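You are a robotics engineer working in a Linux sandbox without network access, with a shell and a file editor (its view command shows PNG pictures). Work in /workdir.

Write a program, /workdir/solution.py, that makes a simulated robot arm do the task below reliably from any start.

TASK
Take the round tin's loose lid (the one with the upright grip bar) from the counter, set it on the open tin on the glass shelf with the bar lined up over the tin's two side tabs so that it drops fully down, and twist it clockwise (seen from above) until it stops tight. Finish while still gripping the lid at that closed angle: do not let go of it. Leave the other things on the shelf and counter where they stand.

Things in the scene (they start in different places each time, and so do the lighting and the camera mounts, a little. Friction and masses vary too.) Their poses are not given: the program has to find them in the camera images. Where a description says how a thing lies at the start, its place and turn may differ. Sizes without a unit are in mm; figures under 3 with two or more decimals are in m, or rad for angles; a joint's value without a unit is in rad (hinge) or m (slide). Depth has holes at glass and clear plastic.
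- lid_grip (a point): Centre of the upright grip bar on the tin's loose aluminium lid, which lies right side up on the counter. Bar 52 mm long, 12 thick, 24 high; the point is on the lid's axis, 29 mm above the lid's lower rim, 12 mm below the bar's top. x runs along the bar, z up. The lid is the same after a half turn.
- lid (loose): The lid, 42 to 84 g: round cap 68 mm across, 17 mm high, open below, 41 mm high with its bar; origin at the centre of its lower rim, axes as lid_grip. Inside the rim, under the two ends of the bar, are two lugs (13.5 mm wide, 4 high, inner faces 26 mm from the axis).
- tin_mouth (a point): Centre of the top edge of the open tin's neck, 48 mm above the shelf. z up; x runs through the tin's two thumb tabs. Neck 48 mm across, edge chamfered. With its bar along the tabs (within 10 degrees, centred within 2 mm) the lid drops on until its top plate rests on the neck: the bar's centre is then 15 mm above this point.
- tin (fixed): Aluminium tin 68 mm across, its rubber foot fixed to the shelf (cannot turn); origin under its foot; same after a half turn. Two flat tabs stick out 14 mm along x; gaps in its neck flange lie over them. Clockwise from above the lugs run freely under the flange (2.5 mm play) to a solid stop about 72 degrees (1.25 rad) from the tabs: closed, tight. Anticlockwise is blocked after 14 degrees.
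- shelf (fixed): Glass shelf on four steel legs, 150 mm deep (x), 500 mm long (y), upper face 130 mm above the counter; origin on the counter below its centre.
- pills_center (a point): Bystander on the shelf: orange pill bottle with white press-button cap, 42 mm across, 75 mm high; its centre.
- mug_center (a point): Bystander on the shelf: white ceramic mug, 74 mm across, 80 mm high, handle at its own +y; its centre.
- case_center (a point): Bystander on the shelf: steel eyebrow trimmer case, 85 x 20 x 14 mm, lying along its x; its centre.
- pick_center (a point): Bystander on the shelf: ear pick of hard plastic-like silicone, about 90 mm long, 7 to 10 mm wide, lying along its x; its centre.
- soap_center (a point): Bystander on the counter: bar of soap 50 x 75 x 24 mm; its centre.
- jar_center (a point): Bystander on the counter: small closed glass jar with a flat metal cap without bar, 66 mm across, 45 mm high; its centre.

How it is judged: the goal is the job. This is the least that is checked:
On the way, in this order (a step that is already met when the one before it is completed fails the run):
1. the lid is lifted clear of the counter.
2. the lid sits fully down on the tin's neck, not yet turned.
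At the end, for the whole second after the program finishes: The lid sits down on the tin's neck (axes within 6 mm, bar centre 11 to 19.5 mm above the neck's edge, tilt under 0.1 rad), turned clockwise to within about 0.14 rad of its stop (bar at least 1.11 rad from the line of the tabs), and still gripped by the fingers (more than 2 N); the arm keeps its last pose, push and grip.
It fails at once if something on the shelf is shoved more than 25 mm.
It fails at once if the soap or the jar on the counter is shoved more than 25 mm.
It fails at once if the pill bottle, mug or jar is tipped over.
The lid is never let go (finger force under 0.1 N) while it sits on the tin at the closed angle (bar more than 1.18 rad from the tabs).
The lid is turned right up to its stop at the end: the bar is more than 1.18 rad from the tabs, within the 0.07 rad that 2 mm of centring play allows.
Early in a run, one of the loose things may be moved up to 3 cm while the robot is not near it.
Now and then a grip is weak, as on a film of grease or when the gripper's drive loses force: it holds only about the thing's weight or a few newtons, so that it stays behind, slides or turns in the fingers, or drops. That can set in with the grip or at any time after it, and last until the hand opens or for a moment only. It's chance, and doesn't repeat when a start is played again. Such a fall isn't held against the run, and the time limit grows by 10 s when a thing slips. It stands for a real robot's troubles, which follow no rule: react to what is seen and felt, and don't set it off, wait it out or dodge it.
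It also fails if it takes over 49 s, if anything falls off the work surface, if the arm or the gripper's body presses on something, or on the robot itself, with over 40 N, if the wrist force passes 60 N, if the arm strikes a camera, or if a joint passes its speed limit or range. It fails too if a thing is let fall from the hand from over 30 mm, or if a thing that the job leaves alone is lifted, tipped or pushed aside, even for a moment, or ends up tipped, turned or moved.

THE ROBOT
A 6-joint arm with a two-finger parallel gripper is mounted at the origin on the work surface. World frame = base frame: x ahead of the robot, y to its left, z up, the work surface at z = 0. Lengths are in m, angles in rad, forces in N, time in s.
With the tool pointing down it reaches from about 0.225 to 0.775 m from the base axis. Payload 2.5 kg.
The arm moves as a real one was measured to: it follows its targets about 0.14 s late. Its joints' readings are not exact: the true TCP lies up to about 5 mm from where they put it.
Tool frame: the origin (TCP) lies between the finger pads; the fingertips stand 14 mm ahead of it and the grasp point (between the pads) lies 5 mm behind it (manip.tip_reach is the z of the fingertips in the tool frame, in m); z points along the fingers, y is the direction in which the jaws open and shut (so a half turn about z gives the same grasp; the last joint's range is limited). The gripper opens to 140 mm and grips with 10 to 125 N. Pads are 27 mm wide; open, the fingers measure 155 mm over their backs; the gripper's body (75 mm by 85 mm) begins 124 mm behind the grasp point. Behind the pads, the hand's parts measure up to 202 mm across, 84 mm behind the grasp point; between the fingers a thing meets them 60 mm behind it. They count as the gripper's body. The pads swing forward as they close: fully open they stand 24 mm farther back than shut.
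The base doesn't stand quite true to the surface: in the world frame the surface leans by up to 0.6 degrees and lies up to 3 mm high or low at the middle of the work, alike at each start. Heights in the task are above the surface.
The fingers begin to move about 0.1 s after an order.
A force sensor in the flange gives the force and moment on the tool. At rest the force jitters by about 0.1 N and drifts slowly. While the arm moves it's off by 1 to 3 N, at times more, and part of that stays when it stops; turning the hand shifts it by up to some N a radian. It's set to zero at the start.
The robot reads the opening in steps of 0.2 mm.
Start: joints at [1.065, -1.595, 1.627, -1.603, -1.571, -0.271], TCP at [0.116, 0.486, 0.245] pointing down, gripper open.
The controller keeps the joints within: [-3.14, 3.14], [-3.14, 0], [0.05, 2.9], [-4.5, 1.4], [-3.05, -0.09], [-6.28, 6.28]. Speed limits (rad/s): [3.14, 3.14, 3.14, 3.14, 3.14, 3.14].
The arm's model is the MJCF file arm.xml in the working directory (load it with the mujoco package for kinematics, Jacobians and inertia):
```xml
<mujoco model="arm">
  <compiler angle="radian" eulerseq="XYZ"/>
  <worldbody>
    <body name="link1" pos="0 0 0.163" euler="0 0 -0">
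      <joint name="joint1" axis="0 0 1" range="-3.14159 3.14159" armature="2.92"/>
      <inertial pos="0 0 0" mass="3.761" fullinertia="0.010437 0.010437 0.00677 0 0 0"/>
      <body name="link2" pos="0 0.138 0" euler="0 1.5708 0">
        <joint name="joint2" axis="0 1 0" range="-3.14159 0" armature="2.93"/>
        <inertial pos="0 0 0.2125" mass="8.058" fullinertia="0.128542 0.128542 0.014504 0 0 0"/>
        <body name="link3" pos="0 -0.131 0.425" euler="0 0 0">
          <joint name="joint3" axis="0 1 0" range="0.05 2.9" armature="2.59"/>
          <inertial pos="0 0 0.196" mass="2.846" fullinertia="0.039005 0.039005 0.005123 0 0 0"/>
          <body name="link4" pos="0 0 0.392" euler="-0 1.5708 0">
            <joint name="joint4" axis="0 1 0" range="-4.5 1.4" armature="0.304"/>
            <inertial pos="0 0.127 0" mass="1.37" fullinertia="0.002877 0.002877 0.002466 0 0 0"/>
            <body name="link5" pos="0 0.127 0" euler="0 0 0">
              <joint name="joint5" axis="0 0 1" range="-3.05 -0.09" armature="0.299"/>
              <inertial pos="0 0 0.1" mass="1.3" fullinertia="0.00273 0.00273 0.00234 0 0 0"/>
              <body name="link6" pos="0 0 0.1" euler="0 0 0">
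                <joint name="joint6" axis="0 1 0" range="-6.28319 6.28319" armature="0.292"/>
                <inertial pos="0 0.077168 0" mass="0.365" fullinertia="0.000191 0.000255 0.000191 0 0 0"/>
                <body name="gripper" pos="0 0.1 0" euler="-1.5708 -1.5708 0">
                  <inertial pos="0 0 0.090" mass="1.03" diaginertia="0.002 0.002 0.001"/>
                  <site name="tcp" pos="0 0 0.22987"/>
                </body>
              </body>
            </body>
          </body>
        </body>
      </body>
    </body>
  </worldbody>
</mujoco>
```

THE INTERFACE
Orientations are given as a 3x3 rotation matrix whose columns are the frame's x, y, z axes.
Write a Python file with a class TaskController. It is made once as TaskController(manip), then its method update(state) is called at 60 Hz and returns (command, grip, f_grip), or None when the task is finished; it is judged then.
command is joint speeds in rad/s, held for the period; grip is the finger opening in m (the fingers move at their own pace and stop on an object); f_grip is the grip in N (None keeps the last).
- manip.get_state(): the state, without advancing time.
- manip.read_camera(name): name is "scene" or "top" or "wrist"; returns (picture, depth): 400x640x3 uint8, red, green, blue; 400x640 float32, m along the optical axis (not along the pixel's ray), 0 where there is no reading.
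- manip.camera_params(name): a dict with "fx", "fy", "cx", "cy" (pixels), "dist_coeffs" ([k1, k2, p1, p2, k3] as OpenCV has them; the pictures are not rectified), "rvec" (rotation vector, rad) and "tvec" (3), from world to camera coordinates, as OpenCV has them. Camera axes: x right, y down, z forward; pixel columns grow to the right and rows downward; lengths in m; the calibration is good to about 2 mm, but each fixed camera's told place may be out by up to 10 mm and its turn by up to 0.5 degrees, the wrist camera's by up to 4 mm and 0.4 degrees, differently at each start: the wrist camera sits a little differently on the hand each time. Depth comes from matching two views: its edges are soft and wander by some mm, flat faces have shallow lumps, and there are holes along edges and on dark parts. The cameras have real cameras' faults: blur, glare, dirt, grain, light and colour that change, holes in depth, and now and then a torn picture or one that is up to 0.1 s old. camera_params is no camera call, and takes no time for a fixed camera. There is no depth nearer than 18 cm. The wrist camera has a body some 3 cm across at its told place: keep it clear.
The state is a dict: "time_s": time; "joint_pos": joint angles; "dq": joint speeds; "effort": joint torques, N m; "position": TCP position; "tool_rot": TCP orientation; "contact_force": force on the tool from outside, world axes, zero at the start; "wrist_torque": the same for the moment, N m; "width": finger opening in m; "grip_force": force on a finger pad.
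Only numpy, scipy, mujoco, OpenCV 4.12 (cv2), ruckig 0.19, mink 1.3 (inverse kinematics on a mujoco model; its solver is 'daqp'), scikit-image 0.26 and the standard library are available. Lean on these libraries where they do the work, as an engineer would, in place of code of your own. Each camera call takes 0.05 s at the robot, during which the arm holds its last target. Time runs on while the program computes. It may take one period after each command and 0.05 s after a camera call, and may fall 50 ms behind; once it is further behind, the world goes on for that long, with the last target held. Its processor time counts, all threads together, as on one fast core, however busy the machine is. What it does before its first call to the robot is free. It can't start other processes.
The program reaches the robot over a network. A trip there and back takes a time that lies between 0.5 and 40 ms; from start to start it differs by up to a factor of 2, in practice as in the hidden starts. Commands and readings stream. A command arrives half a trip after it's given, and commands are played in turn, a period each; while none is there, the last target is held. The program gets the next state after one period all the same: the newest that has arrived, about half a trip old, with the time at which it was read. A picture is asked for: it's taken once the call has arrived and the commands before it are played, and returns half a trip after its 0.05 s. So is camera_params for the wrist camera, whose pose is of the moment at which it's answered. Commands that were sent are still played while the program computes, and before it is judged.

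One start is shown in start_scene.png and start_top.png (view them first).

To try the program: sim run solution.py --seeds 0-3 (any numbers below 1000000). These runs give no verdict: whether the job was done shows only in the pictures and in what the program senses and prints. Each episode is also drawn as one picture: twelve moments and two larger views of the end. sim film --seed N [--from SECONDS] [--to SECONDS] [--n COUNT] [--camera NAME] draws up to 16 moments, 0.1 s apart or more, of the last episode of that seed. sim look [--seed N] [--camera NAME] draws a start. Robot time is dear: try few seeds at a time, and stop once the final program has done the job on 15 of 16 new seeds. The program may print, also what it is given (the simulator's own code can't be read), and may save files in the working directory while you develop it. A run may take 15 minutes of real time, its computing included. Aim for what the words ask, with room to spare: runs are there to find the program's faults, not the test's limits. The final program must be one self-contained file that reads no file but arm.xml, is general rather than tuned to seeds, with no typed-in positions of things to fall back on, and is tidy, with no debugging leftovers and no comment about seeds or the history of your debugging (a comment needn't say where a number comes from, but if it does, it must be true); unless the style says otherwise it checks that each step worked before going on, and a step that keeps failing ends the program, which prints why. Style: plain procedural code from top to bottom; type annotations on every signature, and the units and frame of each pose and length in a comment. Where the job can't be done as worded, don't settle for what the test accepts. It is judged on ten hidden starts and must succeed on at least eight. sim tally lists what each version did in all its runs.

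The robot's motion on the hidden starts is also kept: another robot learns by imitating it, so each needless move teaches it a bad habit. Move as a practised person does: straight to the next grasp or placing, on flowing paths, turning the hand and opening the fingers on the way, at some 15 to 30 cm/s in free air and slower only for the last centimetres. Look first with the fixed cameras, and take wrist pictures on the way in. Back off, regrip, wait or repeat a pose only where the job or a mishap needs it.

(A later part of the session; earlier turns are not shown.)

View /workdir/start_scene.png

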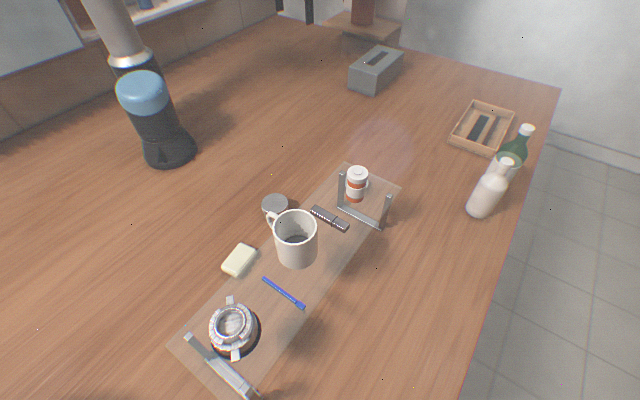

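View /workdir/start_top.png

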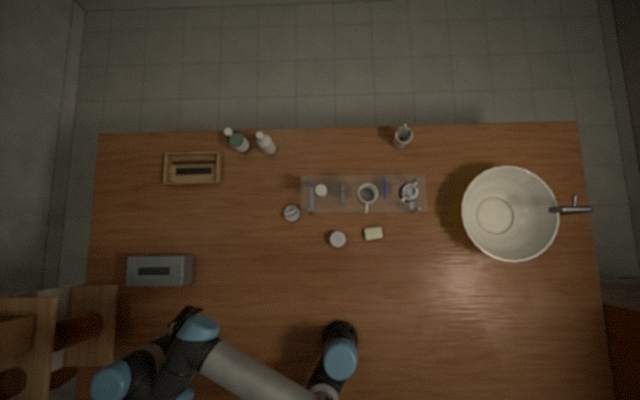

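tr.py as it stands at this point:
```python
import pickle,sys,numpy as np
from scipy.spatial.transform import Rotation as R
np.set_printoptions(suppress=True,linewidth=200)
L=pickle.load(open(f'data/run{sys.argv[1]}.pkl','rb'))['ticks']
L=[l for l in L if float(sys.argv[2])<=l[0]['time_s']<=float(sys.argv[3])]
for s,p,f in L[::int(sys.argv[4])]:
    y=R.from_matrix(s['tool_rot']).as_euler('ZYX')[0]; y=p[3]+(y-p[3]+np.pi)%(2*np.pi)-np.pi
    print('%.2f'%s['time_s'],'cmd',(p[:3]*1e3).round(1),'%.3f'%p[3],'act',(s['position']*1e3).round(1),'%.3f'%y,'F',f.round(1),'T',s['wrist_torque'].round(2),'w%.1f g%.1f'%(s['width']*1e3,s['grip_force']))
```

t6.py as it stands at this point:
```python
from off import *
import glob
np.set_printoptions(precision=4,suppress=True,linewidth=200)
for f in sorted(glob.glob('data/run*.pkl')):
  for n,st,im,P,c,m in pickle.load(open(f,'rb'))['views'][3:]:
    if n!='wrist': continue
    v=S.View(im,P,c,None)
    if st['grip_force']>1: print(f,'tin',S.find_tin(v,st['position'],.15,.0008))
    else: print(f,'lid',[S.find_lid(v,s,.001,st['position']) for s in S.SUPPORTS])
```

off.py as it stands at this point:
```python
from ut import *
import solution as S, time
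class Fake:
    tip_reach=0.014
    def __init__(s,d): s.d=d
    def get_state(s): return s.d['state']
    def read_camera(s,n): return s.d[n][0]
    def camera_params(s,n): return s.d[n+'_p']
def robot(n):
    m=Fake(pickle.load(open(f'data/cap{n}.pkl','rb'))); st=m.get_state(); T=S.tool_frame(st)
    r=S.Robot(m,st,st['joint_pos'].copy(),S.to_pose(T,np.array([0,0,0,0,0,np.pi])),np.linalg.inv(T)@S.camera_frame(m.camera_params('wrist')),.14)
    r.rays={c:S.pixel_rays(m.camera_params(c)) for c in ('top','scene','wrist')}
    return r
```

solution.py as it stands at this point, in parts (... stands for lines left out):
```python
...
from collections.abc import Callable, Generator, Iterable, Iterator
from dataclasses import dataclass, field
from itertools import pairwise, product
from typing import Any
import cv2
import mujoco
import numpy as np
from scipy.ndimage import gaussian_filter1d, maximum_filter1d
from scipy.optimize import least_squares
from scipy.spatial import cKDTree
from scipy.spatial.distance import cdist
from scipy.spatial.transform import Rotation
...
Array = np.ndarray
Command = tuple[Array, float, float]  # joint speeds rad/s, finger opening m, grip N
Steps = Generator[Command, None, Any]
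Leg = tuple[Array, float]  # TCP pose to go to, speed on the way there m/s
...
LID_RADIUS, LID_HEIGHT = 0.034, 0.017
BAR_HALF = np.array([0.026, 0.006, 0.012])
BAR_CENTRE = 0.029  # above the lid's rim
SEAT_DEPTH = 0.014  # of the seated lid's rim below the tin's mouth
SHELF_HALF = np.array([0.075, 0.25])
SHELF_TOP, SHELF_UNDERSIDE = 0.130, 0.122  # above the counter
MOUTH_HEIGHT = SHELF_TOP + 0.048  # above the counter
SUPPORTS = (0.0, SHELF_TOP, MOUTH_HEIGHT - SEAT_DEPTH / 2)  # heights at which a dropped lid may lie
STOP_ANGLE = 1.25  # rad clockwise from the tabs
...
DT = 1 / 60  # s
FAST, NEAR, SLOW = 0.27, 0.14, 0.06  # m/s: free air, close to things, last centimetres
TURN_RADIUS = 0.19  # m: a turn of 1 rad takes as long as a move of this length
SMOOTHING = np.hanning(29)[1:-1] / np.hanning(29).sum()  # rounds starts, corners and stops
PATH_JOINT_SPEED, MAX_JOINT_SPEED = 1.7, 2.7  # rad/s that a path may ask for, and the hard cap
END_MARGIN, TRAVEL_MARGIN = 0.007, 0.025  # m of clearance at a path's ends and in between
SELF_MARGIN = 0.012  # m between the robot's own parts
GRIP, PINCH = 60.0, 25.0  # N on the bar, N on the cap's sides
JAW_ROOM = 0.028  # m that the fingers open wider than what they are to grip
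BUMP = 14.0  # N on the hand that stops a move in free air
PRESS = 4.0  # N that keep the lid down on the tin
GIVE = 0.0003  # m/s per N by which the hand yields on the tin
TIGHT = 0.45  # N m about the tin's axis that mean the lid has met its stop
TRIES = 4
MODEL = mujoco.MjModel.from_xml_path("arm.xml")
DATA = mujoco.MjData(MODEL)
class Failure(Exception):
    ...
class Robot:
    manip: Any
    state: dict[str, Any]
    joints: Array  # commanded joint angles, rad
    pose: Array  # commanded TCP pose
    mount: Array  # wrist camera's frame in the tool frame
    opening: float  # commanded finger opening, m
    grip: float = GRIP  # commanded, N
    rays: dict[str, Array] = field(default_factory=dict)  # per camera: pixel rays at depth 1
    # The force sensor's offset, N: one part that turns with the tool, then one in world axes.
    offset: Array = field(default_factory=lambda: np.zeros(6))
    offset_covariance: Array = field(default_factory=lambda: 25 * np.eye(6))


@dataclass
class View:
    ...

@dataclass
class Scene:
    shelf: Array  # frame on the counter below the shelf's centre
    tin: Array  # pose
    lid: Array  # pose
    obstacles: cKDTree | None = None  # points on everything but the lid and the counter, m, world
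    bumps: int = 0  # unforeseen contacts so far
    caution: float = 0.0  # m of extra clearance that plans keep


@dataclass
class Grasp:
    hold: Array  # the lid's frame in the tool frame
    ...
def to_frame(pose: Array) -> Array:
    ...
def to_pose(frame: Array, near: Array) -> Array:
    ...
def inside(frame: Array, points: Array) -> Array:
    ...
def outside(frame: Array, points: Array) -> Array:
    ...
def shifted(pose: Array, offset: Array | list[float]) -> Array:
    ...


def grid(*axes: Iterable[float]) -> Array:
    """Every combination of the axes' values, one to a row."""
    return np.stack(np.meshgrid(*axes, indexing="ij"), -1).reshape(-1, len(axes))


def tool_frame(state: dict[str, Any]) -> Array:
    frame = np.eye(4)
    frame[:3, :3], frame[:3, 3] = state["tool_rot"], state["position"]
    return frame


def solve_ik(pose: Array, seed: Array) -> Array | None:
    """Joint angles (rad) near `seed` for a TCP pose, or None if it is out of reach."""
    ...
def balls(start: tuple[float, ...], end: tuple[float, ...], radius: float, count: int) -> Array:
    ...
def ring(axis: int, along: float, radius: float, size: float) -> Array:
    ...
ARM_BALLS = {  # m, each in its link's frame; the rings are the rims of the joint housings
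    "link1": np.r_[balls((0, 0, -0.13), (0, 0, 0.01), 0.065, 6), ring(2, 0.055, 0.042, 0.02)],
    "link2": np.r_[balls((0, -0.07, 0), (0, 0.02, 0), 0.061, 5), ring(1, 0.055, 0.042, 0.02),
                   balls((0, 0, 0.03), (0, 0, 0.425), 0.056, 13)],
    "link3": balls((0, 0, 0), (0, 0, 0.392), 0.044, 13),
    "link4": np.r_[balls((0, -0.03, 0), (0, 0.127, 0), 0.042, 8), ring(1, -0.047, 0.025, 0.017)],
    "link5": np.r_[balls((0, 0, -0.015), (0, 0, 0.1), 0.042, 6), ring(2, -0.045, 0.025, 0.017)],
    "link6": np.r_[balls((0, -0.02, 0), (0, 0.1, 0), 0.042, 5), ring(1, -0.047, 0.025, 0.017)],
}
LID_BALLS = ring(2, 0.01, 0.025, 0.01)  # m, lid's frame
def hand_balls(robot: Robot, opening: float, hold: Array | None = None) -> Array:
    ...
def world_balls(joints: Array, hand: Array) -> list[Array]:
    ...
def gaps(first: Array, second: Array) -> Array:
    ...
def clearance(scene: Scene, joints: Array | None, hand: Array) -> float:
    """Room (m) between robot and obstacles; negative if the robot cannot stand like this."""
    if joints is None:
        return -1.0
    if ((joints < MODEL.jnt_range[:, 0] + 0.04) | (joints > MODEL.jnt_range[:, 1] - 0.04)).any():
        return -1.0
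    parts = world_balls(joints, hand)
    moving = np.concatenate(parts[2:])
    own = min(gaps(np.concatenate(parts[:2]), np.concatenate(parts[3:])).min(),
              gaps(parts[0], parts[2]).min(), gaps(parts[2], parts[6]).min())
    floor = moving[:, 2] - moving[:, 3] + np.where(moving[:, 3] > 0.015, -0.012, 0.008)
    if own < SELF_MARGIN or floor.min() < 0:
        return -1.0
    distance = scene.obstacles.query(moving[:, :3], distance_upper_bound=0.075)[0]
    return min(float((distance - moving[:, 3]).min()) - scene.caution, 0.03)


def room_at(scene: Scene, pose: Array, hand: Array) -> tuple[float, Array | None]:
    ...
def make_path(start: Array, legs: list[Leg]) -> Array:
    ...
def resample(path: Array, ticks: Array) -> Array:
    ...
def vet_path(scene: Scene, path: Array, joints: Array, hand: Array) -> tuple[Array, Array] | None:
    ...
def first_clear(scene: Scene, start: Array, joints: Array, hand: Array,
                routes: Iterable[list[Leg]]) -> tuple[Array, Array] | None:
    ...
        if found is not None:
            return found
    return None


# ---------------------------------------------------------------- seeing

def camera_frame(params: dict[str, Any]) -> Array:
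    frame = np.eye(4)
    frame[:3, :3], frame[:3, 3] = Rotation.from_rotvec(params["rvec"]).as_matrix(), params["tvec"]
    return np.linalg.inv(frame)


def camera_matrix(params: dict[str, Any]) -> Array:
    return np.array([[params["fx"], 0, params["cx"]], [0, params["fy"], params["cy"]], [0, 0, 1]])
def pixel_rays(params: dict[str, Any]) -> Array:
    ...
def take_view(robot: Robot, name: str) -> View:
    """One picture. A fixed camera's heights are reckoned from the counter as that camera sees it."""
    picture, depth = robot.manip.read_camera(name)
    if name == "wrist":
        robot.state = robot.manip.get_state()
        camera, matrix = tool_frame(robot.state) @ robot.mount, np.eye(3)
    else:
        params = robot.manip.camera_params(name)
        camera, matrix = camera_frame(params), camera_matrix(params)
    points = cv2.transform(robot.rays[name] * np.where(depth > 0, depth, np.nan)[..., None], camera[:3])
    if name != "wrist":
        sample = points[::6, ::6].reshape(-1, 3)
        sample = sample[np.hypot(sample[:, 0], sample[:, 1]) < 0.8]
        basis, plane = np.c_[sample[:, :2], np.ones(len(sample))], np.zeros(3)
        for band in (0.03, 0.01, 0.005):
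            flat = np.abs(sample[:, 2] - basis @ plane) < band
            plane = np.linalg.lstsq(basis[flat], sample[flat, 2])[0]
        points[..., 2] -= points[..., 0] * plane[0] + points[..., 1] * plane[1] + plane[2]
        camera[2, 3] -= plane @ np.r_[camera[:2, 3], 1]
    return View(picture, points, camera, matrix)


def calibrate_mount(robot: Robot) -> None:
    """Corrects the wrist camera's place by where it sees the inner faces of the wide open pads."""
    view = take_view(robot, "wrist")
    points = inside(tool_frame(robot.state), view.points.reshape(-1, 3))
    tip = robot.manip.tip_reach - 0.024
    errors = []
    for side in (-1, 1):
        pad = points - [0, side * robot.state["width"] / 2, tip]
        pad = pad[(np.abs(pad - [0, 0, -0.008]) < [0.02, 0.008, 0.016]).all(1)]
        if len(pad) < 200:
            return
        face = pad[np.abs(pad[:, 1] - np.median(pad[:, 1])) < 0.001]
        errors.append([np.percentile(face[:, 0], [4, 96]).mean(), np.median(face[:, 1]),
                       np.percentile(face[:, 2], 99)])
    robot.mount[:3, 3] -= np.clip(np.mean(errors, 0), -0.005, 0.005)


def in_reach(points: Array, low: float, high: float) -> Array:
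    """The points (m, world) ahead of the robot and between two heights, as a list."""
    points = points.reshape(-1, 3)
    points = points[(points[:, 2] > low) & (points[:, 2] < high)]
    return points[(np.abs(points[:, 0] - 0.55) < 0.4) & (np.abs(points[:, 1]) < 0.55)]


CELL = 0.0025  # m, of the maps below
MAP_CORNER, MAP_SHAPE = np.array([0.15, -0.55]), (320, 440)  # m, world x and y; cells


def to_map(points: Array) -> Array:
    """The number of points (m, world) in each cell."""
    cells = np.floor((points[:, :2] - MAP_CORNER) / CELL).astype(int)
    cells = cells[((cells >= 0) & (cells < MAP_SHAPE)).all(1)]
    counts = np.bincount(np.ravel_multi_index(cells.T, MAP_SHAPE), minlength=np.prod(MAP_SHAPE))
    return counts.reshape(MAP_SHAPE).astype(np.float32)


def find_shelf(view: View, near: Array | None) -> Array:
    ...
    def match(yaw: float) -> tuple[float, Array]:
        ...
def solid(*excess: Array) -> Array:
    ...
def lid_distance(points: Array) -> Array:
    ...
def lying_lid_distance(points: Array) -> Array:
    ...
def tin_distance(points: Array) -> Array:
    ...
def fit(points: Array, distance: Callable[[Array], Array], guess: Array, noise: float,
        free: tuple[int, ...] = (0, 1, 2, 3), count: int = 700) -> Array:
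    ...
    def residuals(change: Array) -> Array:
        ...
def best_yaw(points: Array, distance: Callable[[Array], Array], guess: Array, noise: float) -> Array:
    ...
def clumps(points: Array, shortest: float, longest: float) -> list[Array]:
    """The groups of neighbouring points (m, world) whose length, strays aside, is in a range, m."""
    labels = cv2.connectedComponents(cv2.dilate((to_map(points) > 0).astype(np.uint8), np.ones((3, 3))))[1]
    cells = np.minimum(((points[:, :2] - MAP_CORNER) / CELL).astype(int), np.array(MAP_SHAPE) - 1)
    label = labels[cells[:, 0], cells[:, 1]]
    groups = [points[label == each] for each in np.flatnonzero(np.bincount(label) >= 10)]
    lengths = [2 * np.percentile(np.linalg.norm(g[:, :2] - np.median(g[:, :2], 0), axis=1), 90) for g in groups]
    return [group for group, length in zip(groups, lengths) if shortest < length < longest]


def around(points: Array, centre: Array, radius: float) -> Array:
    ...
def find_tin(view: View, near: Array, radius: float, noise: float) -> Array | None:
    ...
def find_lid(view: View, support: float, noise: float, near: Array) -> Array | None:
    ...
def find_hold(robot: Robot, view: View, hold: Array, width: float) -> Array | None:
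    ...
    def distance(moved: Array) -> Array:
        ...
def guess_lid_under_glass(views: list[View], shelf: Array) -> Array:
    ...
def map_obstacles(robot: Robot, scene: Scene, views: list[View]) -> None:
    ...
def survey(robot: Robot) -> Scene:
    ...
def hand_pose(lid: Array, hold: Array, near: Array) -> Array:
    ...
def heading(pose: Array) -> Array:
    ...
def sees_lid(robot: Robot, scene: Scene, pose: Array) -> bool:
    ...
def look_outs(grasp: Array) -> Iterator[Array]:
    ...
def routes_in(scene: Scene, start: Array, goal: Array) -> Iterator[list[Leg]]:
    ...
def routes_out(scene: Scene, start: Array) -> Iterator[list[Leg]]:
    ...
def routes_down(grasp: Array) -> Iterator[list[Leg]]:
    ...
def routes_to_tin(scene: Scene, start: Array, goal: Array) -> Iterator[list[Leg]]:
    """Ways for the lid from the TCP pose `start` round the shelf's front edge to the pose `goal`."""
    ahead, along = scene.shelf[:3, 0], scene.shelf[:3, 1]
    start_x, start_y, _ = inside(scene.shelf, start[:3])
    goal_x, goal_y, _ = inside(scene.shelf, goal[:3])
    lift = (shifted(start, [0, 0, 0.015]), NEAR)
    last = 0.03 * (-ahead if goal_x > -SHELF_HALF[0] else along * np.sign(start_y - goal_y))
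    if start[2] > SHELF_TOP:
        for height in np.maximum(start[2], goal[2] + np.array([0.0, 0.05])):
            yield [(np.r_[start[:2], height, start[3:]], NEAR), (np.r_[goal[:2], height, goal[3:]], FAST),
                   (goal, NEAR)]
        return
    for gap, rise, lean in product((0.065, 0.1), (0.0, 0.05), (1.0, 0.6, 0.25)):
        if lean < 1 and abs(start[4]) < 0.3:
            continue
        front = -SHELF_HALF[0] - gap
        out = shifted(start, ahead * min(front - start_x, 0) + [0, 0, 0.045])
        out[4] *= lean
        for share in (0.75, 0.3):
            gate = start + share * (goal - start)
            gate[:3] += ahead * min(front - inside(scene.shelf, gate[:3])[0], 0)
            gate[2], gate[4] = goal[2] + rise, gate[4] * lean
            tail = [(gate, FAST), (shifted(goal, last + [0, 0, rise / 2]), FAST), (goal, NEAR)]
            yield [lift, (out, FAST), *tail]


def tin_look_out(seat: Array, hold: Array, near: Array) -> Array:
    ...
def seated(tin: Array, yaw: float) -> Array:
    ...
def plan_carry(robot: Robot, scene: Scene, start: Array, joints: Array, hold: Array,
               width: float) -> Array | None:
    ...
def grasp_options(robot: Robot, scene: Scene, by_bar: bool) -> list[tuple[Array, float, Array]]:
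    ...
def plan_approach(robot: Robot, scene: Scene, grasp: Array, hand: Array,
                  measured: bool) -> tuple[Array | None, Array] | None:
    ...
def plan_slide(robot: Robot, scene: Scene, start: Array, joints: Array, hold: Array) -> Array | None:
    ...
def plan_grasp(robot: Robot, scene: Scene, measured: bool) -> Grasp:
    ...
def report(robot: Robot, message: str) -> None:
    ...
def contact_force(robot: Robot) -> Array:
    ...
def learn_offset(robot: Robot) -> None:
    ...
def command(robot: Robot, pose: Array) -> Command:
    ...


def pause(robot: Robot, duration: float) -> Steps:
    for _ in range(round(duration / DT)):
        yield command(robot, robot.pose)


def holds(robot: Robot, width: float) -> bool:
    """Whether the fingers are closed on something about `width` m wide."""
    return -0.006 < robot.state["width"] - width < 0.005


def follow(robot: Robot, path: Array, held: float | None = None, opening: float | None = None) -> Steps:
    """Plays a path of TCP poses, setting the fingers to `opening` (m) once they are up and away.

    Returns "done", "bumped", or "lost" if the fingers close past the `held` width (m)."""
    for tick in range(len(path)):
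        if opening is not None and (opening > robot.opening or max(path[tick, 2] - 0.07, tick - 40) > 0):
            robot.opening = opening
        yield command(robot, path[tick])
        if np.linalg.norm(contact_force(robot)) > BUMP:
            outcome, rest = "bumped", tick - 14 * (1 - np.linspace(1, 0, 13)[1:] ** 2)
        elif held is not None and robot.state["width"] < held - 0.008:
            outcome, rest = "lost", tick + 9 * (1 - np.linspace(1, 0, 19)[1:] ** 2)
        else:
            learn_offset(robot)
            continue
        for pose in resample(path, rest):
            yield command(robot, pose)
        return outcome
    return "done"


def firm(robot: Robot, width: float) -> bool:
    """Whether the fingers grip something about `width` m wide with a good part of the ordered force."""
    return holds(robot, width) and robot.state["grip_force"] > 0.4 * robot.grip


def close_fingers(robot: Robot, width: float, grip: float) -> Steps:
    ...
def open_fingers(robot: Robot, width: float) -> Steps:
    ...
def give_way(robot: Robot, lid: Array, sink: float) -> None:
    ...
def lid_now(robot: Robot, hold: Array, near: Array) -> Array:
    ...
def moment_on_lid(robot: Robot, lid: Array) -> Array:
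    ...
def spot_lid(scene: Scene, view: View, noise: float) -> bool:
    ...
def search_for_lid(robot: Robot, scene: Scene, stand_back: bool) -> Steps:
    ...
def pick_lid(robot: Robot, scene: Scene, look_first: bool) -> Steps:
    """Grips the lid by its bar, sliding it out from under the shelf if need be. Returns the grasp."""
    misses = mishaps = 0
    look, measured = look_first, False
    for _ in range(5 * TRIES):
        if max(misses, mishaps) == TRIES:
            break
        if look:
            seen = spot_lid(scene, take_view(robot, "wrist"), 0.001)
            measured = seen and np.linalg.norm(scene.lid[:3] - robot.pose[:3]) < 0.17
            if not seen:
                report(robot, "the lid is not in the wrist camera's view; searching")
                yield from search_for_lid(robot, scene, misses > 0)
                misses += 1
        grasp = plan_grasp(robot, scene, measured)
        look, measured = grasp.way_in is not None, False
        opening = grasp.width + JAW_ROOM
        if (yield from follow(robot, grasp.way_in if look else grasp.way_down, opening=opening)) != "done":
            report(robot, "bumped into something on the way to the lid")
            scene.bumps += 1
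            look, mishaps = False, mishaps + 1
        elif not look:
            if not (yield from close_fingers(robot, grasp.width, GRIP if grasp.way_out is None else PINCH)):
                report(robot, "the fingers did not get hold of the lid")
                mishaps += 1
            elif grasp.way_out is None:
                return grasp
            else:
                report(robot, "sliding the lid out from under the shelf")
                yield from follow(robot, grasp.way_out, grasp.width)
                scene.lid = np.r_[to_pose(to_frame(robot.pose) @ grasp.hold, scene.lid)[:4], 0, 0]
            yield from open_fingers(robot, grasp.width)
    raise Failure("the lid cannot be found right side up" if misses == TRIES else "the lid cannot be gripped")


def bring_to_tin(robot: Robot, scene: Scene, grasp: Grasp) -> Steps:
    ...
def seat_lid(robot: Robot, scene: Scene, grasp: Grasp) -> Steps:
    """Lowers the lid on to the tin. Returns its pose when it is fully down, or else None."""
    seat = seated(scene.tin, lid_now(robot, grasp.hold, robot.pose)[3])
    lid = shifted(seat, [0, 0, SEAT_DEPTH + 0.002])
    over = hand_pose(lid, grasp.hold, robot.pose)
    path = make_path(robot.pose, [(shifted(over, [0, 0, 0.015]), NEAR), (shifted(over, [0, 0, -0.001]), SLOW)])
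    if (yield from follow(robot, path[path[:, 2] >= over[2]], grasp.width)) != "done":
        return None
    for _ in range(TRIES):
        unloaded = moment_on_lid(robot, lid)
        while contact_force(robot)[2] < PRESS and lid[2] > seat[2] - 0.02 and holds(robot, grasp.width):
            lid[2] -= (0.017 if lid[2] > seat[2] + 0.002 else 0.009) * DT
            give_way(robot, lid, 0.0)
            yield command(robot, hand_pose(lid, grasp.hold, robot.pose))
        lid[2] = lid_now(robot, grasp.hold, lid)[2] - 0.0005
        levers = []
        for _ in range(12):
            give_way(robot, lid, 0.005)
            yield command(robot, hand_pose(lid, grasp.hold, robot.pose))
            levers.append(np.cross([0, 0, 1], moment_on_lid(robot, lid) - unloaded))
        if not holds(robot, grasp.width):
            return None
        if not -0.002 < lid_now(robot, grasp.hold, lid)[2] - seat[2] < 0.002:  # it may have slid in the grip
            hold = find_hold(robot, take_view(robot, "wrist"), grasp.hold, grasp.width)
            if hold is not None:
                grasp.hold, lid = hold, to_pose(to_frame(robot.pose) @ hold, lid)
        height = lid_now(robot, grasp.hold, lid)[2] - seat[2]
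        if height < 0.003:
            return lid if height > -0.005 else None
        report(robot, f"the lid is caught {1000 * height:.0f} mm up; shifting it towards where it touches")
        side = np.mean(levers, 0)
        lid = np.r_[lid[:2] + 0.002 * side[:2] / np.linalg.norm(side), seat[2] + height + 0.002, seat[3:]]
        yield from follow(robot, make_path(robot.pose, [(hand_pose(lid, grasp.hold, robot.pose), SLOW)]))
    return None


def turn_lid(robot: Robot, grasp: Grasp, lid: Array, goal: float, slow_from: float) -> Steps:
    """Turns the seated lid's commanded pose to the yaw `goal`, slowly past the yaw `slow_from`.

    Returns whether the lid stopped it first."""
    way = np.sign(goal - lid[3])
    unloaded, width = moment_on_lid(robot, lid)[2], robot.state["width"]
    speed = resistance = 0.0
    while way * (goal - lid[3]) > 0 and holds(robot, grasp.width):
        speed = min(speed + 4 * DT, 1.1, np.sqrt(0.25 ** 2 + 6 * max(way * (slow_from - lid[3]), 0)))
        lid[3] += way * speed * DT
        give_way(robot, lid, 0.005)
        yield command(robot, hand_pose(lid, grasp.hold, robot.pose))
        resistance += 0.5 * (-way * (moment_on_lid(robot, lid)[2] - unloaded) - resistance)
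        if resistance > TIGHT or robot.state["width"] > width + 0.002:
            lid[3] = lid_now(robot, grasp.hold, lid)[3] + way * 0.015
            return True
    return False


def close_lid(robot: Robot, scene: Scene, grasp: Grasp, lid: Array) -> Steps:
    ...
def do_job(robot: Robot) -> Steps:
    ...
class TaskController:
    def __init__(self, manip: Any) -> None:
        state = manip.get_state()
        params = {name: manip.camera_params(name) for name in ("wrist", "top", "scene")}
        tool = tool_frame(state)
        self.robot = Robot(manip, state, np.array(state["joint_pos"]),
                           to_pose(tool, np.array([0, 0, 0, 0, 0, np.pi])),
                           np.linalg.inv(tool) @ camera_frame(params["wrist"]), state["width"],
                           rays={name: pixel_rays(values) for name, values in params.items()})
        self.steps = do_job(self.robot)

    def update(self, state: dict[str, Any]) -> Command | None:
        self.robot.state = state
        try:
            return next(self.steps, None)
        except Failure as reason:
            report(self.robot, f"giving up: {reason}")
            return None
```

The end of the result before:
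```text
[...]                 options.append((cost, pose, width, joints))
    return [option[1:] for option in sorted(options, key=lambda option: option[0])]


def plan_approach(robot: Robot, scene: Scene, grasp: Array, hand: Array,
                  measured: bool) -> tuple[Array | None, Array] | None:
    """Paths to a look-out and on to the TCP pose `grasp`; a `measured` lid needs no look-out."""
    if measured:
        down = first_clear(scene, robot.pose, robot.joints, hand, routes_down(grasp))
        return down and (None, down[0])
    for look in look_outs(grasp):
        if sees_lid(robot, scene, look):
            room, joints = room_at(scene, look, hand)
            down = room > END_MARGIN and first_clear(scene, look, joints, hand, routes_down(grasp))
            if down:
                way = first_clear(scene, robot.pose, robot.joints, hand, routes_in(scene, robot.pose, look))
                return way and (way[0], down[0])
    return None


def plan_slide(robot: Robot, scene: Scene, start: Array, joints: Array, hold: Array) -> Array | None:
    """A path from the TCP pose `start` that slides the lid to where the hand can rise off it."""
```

```bash
cd /workdir; python tr.py 23 10.7 12.2 6 | cut -c1-150; python - <<'E'
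s=open('solution.py').read()
def rep(a,b):
    global s
    assert s.count(a)==1,(s.count(a),a); s=s.replace(a,b)
def block(a,b,new):
    global s
    i=s.index(a); j=s.index(b,i); s=s[:i]+new+s[j:]
rep('''CELL = 0.0025  # m, of the maps below
MAP_CORNER, MAP_SHAPE = np.array([0.15, -0.55]), (320, 440)  # m, world x and y; cells


''','')
rep("# Motion.\n",'''# The map of the counter ahead of the robot, on which things are searched for.
CELL = 0.0025  # m
MAP_CORNER, MAP_SHAPE = np.array([0.15, -0.55]), (320, 440)  # m, world x and y; cells

# Motion and forces.
''')
rep('''    return points[(np.abs(points[:, 0] - 0.55) < 0.4) & (np.abs(points[:, 1]) < 0.55)]''','''    cells = (points[:, :2] - MAP_CORNER) / CELL
    return points[((cells >= 0) & (cells < MAP_SHAPE)).all(1)]''')
rep('"""The points (m, world) ahead of the robot and between two heights, as a list."""','"""The points (m, world) over the map and between two heights (m), as a list."""')
rep("np.minimum(((points[:, :2] - MAP_CORNER) / CELL).astype(int), np.array(MAP_SHAPE) - 1)","((points[:, :2] - MAP_CORNER) / CELL).astype(int)")
rep('''    lengths = [2 * np.percentile(np.linalg.norm(g[:, :2] - np.median(g[:, :2], 0), axis=1), 90) for g in groups]
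    return [group for group, length in zip(groups, lengths) if shortest < length < longest]''','''    spreads = [np.linalg.norm((group - np.median(group, 0))[:, :2], axis=1) for group in groups]
    return [group for group, spread in zip(groups, spreads)
            if shortest < 2 * np.percentile(spread, 90) < longest]''')
rep('''    grip: float = GRIP  # commanded, N
    rays: dict[str, Array] = field(default_factory=dict)  # per camera: pixel rays at depth 1
''','''    cameras: dict[str, dict[str, Any]]  # each camera's parameters as told at the start
    rays: dict[str, Array]  # each camera's pixel rays at depth 1, camera frame
    grip: float = GRIP  # commanded, N
''')
block('    if name == "wrist":\n        robot.state','    points = cv2.transform','''    robot.state = robot.manip.get_state()
    params = robot.cameras[name]
    camera = tool_frame(robot.state) @ robot.mount if name == "wrist" else camera_frame(params)
''')
rep("View(picture, points, camera, matrix)","View(picture, points, camera, camera_matrix(params))")
rep('''def camera_frame(params: dict[str, Any]) -> Array:
''','''def camera_frame(params: dict[str, Any]) -> Array:
    """The camera's frame in the world, m."""
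''')
rep('''def tool_frame(state: dict[str, Any]) -> Array:
''','''def tool_frame(state: dict[str, Any]) -> Array:
    """The TCP's frame in the world by the joints' readings, m."""
''')
rep("    tip = robot.manip.tip_reach - 0.024\n","    tip = robot.manip.tip_reach - 0.024  # m, tool z of the open fingertips\n")
rep("    bumps: int = 0","    level: float = 0.0  # m, world z of the counter by the wrist camera; the obstacles stand on it\n    bumps: int = 0")
rep("scene.obstacles.query(moving[:, :3], distance","scene.obstacles.query(moving[:, :3] - [0, 0, scene.level], distance")
rep("floor = moving[:, 2] - moving[:, 3] + np.where(moving[:, 3] > 0.015, -0.012, 0.008)","small = moving[:, 3] < 0.015  # the pads and the lid may come right down to the counter\n    floor = moving[:, 2] - moving[:, 3] - scene.level + np.where(small, 0.008, -0.012)")
rep('''            measured = seen and np.linalg''','''            if seen and scene.lid[2] < SHELF_TOP / 2:
                scene.level = scene.lid[2]
            measured = seen and np.linalg''')
rep("""            yield [(np.r_[start[:2], height, start[3:]], NEAR), (np.r_[goal[:2], height, goal[3:]], FAST),
                   (goal, NEAR)]""","""            off_tin = np.r_[start[:2], min(start[2] + 0.02, height), start[3:]]
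            yield [(off_tin, SLOW / 2), (np.r_[start[:2], height, start[3:]], NEAR),
                   (np.r_[goal[:2], height, goal[3:]], FAST), (goal, NEAR)]""")
block("def holds(","def follow(",'''def holds(robot: Robot, width: float) -> bool:
    """Whether something `width` m wide still keeps the fingers apart; the pads give a little."""
    return robot.state["width"] > width - 0.007


''')
rep('''setting the fingers to `opening` (m) once they are up and away.''','''setting the fingers to `opening` (m) once they are clear of the start.''')
rep("(opening > robot.opening or max(path[tick, 2] - 0.07, tick - 40) > 0)","np.linalg.norm(path[tick, :3] - path[0, :3]) > 0.04")
rep('held is not None and robot.state["width"] < held - 0.008','held is not None and not holds(robot, held)')
rep('''    return holds(robot, width) and robot.state["grip_force"] > 0.4 * robot.grip''','''    snug = holds(robot, width) and robot.state["width"] < width + 0.003
    return snug and robot.state["grip_force"] > 0.4 * robot.grip''')
rep('''        if (yield from follow(robot, grasp.way_in if look else grasp.way_down, opening=opening)) != "done":
''','''        if look:
            outcome = yield from follow(robot, grasp.way_in, opening=opening)
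        else:
            robot.opening = opening
            outcome = yield from follow(robot, grasp.way_down)
        if outcome != "done":
''')
rep('''    speed = resistance = 0.0
''','''    speed = resistance = 0.0
    if way > 0:
        lid[2] += 0.001  # without the press even a weak grip can turn it back
''')
rep('''        give_way(robot, lid, 0.005)
        yield command(robot, hand_pose(lid, grasp.hold, robot.pose))
        resistance''','''        give_way(robot, lid, 0.005 if way < 0 else 0.0)
        yield command(robot, hand_pose(lid, grasp.hold, robot.pose))
        resistance''')
block("        params = {name: manip","        self.steps",'''        cameras = {name: manip.camera_params(name) for name in ("wrist", "top", "scene")}
        tool = tool_frame(state)
        self.robot = Robot(manip, state, np.array(state["joint_pos"]),
                           to_pose(tool, np.array([0, 0, 0, 0, 0, np.pi])),
                           np.linalg.inv(tool) @ camera_frame(cameras["wrist"]), state["width"], cameras,
                           {name: pixel_rays(params) for name, params in cameras.items()})
''')
open('solution.py','w').write(s)
o=open('off.py').read()
o=o.replace(",.14)\n    r.rays={c:S.pixel_rays(m.camera_params(c)) for c in ('top','scene','wrist')}",",.14,{c:m.camera_params(c) for c in ('top','scene','wrist')},{c:S.pixel_rays(m.camera_params(c)) for c in ('top','scene','wrist')})")
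open('off.py','w').write(o)
E
python t6.py | grep -c -e "lid \[array" -e "tin \["; python t6.py | wc -l; sed -n '/^def plan_slide/,$p' solution.py
```

```text
10.71 cmd [463.9 -36.7  32.8] -2.180 act [463.9 -36.7  35.8] -2.180 F [-0.4 -0.3  0.1] T [-0.   -0.07 -0.24] w40.0 g0.0
10.81 cmd [463.9 -36.7  32.7] -2.180 act [463.9 -36.7  33.6] -2.180 F [ 0.1 -0.2 -0.5] T [ 0.02 -0.04 -0.24] w40.0 g0.0
10.91 cmd [463.9 -36.7  32.7] -2.180 act [463.9 -36.7  33. ] -2.180 F [-0.  -0.3 -0.1] T [ 0.01 -0.04 -0.25] w40.0 g0.0
11.01 cmd [463.9 -36.7  32.7] -2.180 act [463.9 -36.7  32.8] -2.180 F [ 0.1 -0.1  0.1] T [ 0.01 -0.05 -0.22] w19.8 g0.0
11.11 cmd [463.9 -36.7  32.8] -2.180 act [464.2 -36.8  33. ] -2.180 F [ 0.1 -0.7  3.9] T [ 0.07  0.07 -0.26] w9.0 g61.0
11.21 cmd [463.9 -36.7  33.7] -2.180 act [464.2 -36.8  33. ] -2.180 F [ 0.1 -0.5  2.8] T [ 0.06  0.06 -0.23] w9.0 g61.0
11.31 cmd [463.9 -36.7  39.6] -2.180 act [463.9 -36.7  33.4] -2.180 F [-0.3  0.  -1.7] T [ 0.02 -0.01 -0.22] w10.7 g28.2
11.41 cmd [464.  -36.4  54.6] -2.173 act [463.7 -36.6  36.8] -2.179 F [-0.3  1.  -2. ] T [ 0.07  0.02 -0.22] w11.9 g1.9
11.51 cmd [464.7 -34.6  77.5] -2.131 act [463.7 -36.4  47.2] -2.176 F [ 0.3  0.3 -0.8] T [-0.   -0.03 -0.21] w11.9 g1.6
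11.61 cmd [466.3 -30.5 103. ] -2.035 act [464.4 -35.4  65.6] -2.149 F [-0.5 -0.9 -0.6] T [-0.02 -0.02 -0.24] w0.5 g0.0
11.71 cmd [467.8 -26.3 121.9] -1.939 act [465.9 -32.6  89. ] -2.081 F [-0.2  0.4  0.3] T [ 0.   -0.04 -0.22] w0.0 g0.0
11.81 cmd [468.7 -23.9 132.1] -1.885 act [467.5 -28.8 110.6] -1.992 F [0.8 0.8 1.4] T [ 0.04 -0.05 -0.2 ] w0.0 g0.0
11.91 cmd [468.9 -23.5 134.1] -1.874 act [468.6 -25.7 125.2] -1.921 F [-0.2 -0.   0.9] T [ 0.06 -0.04 -0.2 ] w0.0 g0.0
12.01 cmd [468.9 -23.5 134.1] -1.874 act [469.  -24.1 131.8] -1.888 F [-0.3  0.1  0.2] T [ 0.06 -0.02 -0.21] w0.0 g0.0
12.11 cmd [468.9 -23.5 134.1] -1.874 act [468.9 -23.6 133.6] -1.878 F [-0.1  0.4  0.1] T [ 0.03 -0.03 -0.2 ] w4.0 g0.0
34
37
def plan_slide(robot: Robot, scene: Scene, start: Array, joints: Array, hold: Array) -> Array | None:
    """A path from the TCP pose `start` that slides the lid to where the hand can rise off it."""
    opening = 2 * LID_RADIUS + JAW_ROOM
    bare, laden = hand_balls(robot, opening), hand_balls(robot, opening, hold)
    for legs in routes_out(scene, start):
        found = first_clear(scene, start, joints, laden, [legs])
        if found is not None:
            end = legs[-1][0]
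            risen = np.r_[end[:2], end[2] + 0.06, end[3], 0.4 * end[4], end[5]]
            if first_clear(scene, end, found[1], bare, [[(risen, NEAR)]]):
                return found[0]
    return None


def plan_grasp(robot: Robot, scene: Scene, measured: bool) -> Grasp:
    """A grasp on the bar that leads on to the tin or, failing that, a pinch that slides the lid out.

    If the wrist camera has just `measured` the lid, the hand goes straight down where it can."""
    for squeeze, by_bar in product((0.0, 0.004), (True, False)):  # less clearance is the last resort
        scene.caution = 0.004 * scene.bumps - squeeze
        options = grasp_options(robot, scene, by_bar)[:14]
        for direct, (pose, width, joints) in product((True, False) if measured else (False,), options):
            approach = plan_approach(robot, scene, pose, hand_balls(robot, width + JAW_ROOM), direct)
            if approach is not None:
                hold = np.linalg.inv(to_frame(pose)) @ to_frame(scene.lid)
                onward = (plan_carry(robot, scene, pose, joints, hold, width) if by_bar
                          else plan_slide(robot, scene, pose, joints, hold))
                if onward is not None:
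                    return Grasp(hold, width, *approach, None if by_bar else onward)
    raise Failure("there is no free way to grasp the lid")


# ---------------------------------------------------------------- moving and feeling

def report(robot: Robot, message: str) -> None:
    print(f"{robot.state['time_s']:5.1f} s: {message}")


def contact_force(robot: Robot) -> Array:
    """The force on the hand less the sensor's offset, N, world axes."""
    return robot.state["contact_force"] - robot.state["tool_rot"] @ robot.offset[:3] - robot.offset[3:]


def learn_offset(robot: Robot) -> None:
    """One Kalman filter step on the force sensor's offset, for when the hand touches nothing."""
    model = np.c_[robot.state["tool_rot"], np.eye(3)]
    covariance = robot.offset_covariance + np.diag([0, 0, 0, 1, 1, 1]) * 0.03 ** 2
    gain = covariance @ model.T @ np.linalg.inv(model @ covariance @ model.T + np.eye(3))
    robot.offset = robot.offset + gain @ contact_force(robot)
    robot.offset_covariance = covariance - gain @ model @ covariance


def command(robot: Robot, pose: Array) -> Command:
    """The command that takes the TCP to a pose in one period."""
    joints = solve_ik(pose, robot.joints)
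    if joints is None:
        raise Failure("a pose on the way is out of reach")
    speed = (joints - robot.joints) / DT
    speed *= min(1.0, MAX_JOINT_SPEED / max(np.abs(speed).max(), 1e-9))
    robot.joints, robot.pose = robot.joints + speed * DT, pose
    return speed, robot.opening, robot.grip


def pause(robot: Robot, duration: float) -> Steps:
    for _ in range(round(duration / DT)):
        yield command(robot, robot.pose)


def holds(robot: Robot, width: float) -> bool:
    """Whether something `width` m wide still keeps the fingers apart; the pads give a little."""
    return robot.state["width"] > width - 0.007


def follow(robot: Robot, path: Array, held: float | None = None, opening: float | None = None) -> Steps:
    """Plays a path of TCP poses, setting the fingers to `opening` (m) once they are clear of the start.

    Returns "done", "bumped", or "lost" if the fingers close past the `held` width (m)."""
    for tick in range(len(path)):
        if opening is not None and np.linalg.norm(path[tick, :3] - path[0, :3]) > 0.04:
            robot.opening = opening
        yield command(robot, path[tick])
        if np.linalg.norm(contact_force(robot)) > BUMP:
            outcome, rest = "bumped", tick - 14 * (1 - np.linspace(1, 0, 13)[1:] ** 2)
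        elif held is not None and not holds(robot, held):
            outcome, rest = "lost", tick + 9 * (1 - np.linspace(1, 0, 19)[1:] ** 2)
        else:
            learn_offset(robot)
            continue
        for pose in resample(path, rest):
            yield command(robot, pose)
        return outcome
    return "done"


def firm(robot: Robot, width: float) -> bool:
    """Whether the fingers grip something about `width` m wide with a good part of the ordered force."""
    snug = holds(robot, width) and robot.state["width"] < width + 0.003
    return snug and robot.state["grip_force"] > 0.4 * robot.grip


def close_fingers(robot: Robot, width: float, grip: float) -> Steps:
    """Grips something `width` m wide with `grip` N, anew if that comes out weak. Returns whether it is firm."""
    for _ in range(2):
        robot.opening, robot.grip = 0.0, grip
        steady = 0
        for _ in range(round(0.8 / DT)):
            yield command(robot, robot.pose)
            steady = steady + 1 if firm(robot, width) else 0
            if steady == 3:
                return True
        if not holds(robot, width):
            break
        report(robot, "the grip is weak; gripping again")
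        yield from open_fingers(robot, width)
    return False


def open_fingers(robot: Robot, width: float) -> Steps:
    """Lets go of something `width` m wide."""
    robot.opening = width + JAW_ROOM
    for _ in range(round(0.8 / DT)):
        yield command(robot, robot.pose)
        if robot.state["width"] > width + JAW_ROOM / 2:
            return


def give_way(robot: Robot, lid: Array, sink: float) -> None:
    """Shifts the commanded lid pose with sideways forces, and down at up to `sink` m/s to press."""
    force = contact_force(robot)
    sideways = force[:2] * max(1 - 2.0 / max(np.linalg.norm(force[:2]), 1e-9), 0)
    lid[:2] += np.clip(GIVE * sideways, -0.01, 0.01) * DT
    lid[2] += np.clip(GIVE * (force[2] - PRESS), -sink, 0.015) * DT


def lid_now(robot: Robot, hold: Array, near: Array) -> Array:
    """The held lid's pose by the joints' readings; `hold` is its frame in the tool frame."""
    return to_pose(tool_frame(robot.state) @ hold, near)


def moment_on_lid(robot: Robot, lid: Array) -> Array:
    """The moment (N m, world axes) about the lid's origin, with the sensor's offset still in it."""
    flange = outside(tool_frame(robot.state), -MODEL.site("tcp").pos)
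    return robot.state["wrist_torque"] + np.cross(flange - lid[:3], contact_force(robot))


# ---------------------------------------------------------------- the job

def spot_lid(scene: Scene, view: View, noise: float) -> bool:
    """Updates the lid's pose from a view whose depth is good to `noise` m. Returns whether it shows."""
    for support in sorted(SUPPORTS, key=lambda height: abs(height - scene.lid[2])):
        lid = find_lid(view, support, noise, scene.lid)
        if lid is not None:
            scene.lid = lid
            return True
    return False


def search_for_lid(robot: Robot, scene: Scene, stand_back: bool) -> Steps:
    """Looks for a lid that is not where it was thought to be, from farther off if `stand_back`."""
    if stand_back:
        y = inside(scene.shelf, robot.pose[:3])[1]
        goal = np.r_[outside(scene.shelf, np.array([-0.2, y, 0.28])), robot.pose[3], 0, np.pi]
        way = first_clear(scene, robot.pose, robot.joints, hand_balls(robot, robot.opening),
                          routes_in(scene, robot.pose, goal))
        if way is not None:
            yield from follow(robot, way[0])
        if spot_lid(scene, take_view(robot, "wrist"), 0.0015):
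            return
    top, side = take_view(robot, "top"), take_view(robot, "scene")
    if not spot_lid(scene, side, 0.0015) and not spot_lid(scene, top, 0.003):
        scene.lid = guess_lid_under_glass([top, side], scene.shelf)


def pick_lid(robot: Robot, scene: Scene, look_first: bool) -> Steps:
    """Grips the lid by its bar, sliding it out from under the shelf if need be. Returns the grasp."""
    misses = mishaps = 0
    look, measured = look_first, False
    for _ in range(5 * TRIES):
        if max(misses, mishaps) == TRIES:
            break
        if look:
            seen = spot_lid(scene, take_view(robot, "wrist"), 0.001)
            if seen and scene.lid[2] < SHELF_TOP / 2:
                scene.level = scene.lid[2]
            measured = seen and np.linalg.norm(scene.lid[:3] - robot.pose[:3]) < 0.17
            if not seen:
                report(robot, "the lid is not in the wrist camera's view; searching")
                yield from search_for_lid(robot, scene, misses > 0)
                misses += 1
        grasp = plan_grasp(robot, scene, measured)
        look, measured = grasp.way_in is not None, False
        opening = grasp.width + JAW_ROOM
        if look:
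            outcome = yield from follow(robot, grasp.way_in, opening=opening)
        else:
            robot.opening = opening
            outcome = yield from follow(robot, grasp.way_down)
        if outcome != "done":
            report(robot, "bumped into something on the way to the lid")
            scene.bumps += 1
            look, mishaps = False, mishaps + 1
        elif not look:
            if not (yield from close_fingers(robot, grasp.width, GRIP if grasp.way_out is None else PINCH)):
                report(robot, "the fingers did not get hold of the lid")
                mishaps += 1
            elif grasp.way_out is None:
                return grasp
            else:
                report(robot, "sliding the lid out from under the shelf")
                yield from follow(robot, grasp.way_out, grasp.width)
                scene.lid = np.r_[to_pose(to_frame(robot.pose) @ grasp.hold, scene.lid)[:4], 0, 0]
            yield from open_fingers(robot, grasp.width)
    raise Failure("the lid cannot be found right side up" if misses == TRIES else "the lid cannot be gripped")


def bring_to_tin(robot: Robot, scene: Scene, grasp: Grasp) -> Steps:
    """Carries the lid to the tin and measures both there. Returns False if the lid is lost."""
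    for _ in range(TRIES):
        for caution in (0.004 * scene.bumps, 0.0, -0.005):  # m
            scene.caution = caution
            path = plan_carry(robot, scene, robot.pose, robot.joints, grasp.hold, grasp.width)
            if path is not None:
                break
        else:
            raise Failure("there is no free way to the tin")
        outcome = yield from follow(robot, path, grasp.width)
        if outcome == "bumped":
            report(robot, "bumped into something on the way to the tin")
            scene.bumps += 1
            continue
        yield from pause(robot, 0.08)  # the arm catches up, so even a late picture is true
        for _ in range(2):
            if not holds(robot, grasp.width):
                return False
            view = take_view(robot, "wrist")
            hold, tin = find_hold(robot, view, grasp.hold, grasp.width), find_tin(view, scene.tin, 0.02, 0.0008)
            if hold is not None:
                grasp.hold = hold
                if tin is not None:
                    scene.tin = tin
                    return True
        report(robot, f"the wrist camera does not make out the {'held lid' if hold is None else 'tin'}")
    raise Failure("the lid cannot be lined up with the tin")


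def seat_lid(robot: Robot, scene: Scene, grasp: Grasp) -> Steps:
    """Lowers the lid on to the tin. Returns its pose when it is fully down, or else None."""
    seat = seated(scene.tin, lid_now(robot, grasp.hold, robot.pose)[3])
    lid = shifted(seat, [0, 0, SEAT_DEPTH + 0.002])
    over = hand_pose(lid, grasp.hold, robot.pose)
    path = make_path(robot.pose, [(shifted(over, [0, 0, 0.015]), NEAR), (shifted(over, [0, 0, -0.001]), SLOW)])
    if (yield from follow(robot, path[path[:, 2] >= over[2]], grasp.width)) != "done":
        return None
    for _ in range(TRIES):
        unloaded = moment_on_lid(robot, lid)
        while contact_force(robot)[2] < PRESS and lid[2] > seat[2] - 0.02 and holds(robot, grasp.width):
            lid[2] -= (0.017 if lid[2] > seat[2] + 0.002 else 0.009) * DT
            give_way(robot, lid, 0.0)
            yield command(robot, hand_pose(lid, grasp.hold, robot.pose))
        lid[2] = lid_now(robot, grasp.hold, lid)[2] - 0.0005
        levers = []
        for _ in range(12):
            give_way(robot, lid, 0.005)
            yield command(robot, hand_pose(lid, grasp.hold, robot.pose))
            levers.append(np.cross([0, 0, 1], moment_on_lid(robot, lid) - unloaded))
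        if not holds(robot, grasp.width):
            return None
        if not -0.002 < lid_now(robot, grasp.hold, lid)[2] - seat[2] < 0.002:  # it may have slid in the grip
            hold = find_hold(robot, take_view(robot, "wrist"), grasp.hold, grasp.width)
            if hold is not None:
                grasp.hold, lid = hold, to_pose(to_frame(robot.pose) @ hold, lid)
        height = lid_now(robot, grasp.hold, lid)[2] - seat[2]
        if height < 0.003:
            return lid if height > -0.005 else None
        report(robot, f"the lid is caught {1000 * height:.0f} mm up; shifting it towards where it touches")
        side = np.mean(levers, 0)
        lid = np.r_[lid[:2] + 0.002 * side[:2] / np.linalg.norm(side), seat[2] + height + 0.002, seat[3:]]
        yield from follow(robot, make_path(robot.pose, [(hand_pose(lid, grasp.hold, robot.pose), SLOW)]))
    return None


def turn_lid(robot: Robot, grasp: Grasp, lid: Array, goal: float, slow_from: float) -> Steps:
    """Turns the seated lid's commanded pose to the yaw `goal`, slowly past the yaw `slow_from`.

    Returns whether the lid stopped it first."""
    way = np.sign(goal - lid[3])
    unloaded, width = moment_on_lid(robot, lid)[2], robot.state["width"]
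    speed = resistance = 0.0
    if way > 0:
        lid[2] += 0.001  # without the press even a weak grip can turn it back
    while way * (goal - lid[3]) > 0 and holds(robot, grasp.width):
        speed = min(speed + 4 * DT, 1.1, np.sqrt(0.25 ** 2 + 6 * max(way * (slow_from - lid[3]), 0)))
        lid[3] += way * speed * DT
        give_way(robot, lid, 0.005 if way < 0 else 0.0)
        yield command(robot, hand_pose(lid, grasp.hold, robot.pose))
        resistance += 0.5 * (-way * (moment_on_lid(robot, lid)[2] - unloaded) - resistance)
        if resistance > TIGHT or robot.state["width"] > width + 0.002:
            lid[3] = lid_now(robot, grasp.hold, lid)[3] + way * 0.015
            return True
    return False


def close_lid(robot: Robot, scene: Scene, grasp: Grasp, lid: Array) -> Steps:
    """Twists the seated lid to its stop. Returns whether it is tight; if not, it is turned back."""
    tabs = seated(scene.tin, lid[3])[3]
    for _ in range(2):
        stopped = yield from turn_lid(robot, grasp, lid, tabs - STOP_ANGLE - 0.22, tabs - STOP_ANGLE + 0.03)
        for _ in range(12):
            give_way(robot, lid, 0.005)
            yield command(robot, hand_pose(lid, grasp.hold, robot.pose))
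        angle = tabs - lid_now(robot, grasp.hold, lid)[3]
        if stopped and angle > STOP_ANGLE - 0.07 and firm(robot, grasp.width):
            report(robot, f"the lid is tight, {angle:.2f} rad from the tabs")
            return True
        report(robot, f"no firm stop at {angle:.2f} rad; turning back to grip again")
        back = tabs - max(min(angle, STOP_ANGLE) - 0.45, 0)  # it must not be let go at the closed angle
        yield from turn_lid(robot, grasp, lid, back, back)
        yield from pause(robot, 0.15)
        yield from open_fingers(robot, grasp.width)
        yield from close_fingers(robot, grasp.width, GRIP)
    yield from turn_lid(robot, grasp, lid, tabs, tabs)
    return False


def do_job(robot: Robot) -> Steps:
    calibrate_mount(robot)
    scene = survey(robot)
    grasp = yield from pick_lid(robot, scene, False)
    for _ in range(TRIES + 1):
        if (yield from bring_to_tin(robot, scene, grasp)):
            lid = yield from seat_lid(robot, scene, grasp)
            if lid is not None and (yield from close_lid(robot, scene, grasp, lid)):
                return
        if not holds(robot, grasp.width):
            report(robot, "the lid has slipped out of the fingers")
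            yield from open_fingers(robot, grasp.width)
            yield from pause(robot, 0.3)  # it comes to rest
            grasp = yield from pick_lid(robot, scene, True)
    raise Failure("the lid cannot be closed on the tin")


class TaskController:
    def __init__(self, manip: Any) -> None:
        state = manip.get_state()
        cameras = {name: manip.camera_params(name) for name in ("wrist", "top", "scene")}
        tool = tool_frame(state)
        self.robot = Robot(manip, state, np.array(state["joint_pos"]),
                           to_pose(tool, np.array([0, 0, 0, 0, 0, np.pi])),
                           np.linalg.inv(tool) @ camera_frame(cameras["wrist"]), state["width"], cameras,
                           {name: pixel_rays(params) for name, params in cameras.items()})
        self.steps = do_job(self.robot)

    def update(self, state: dict[str, Any]) -> Command | None:
        self.robot.state = state
        try:
            return next(self.steps, None)
        except Failure as reason:
            report(self.robot, f"giving up: {reason}")
            return None
```

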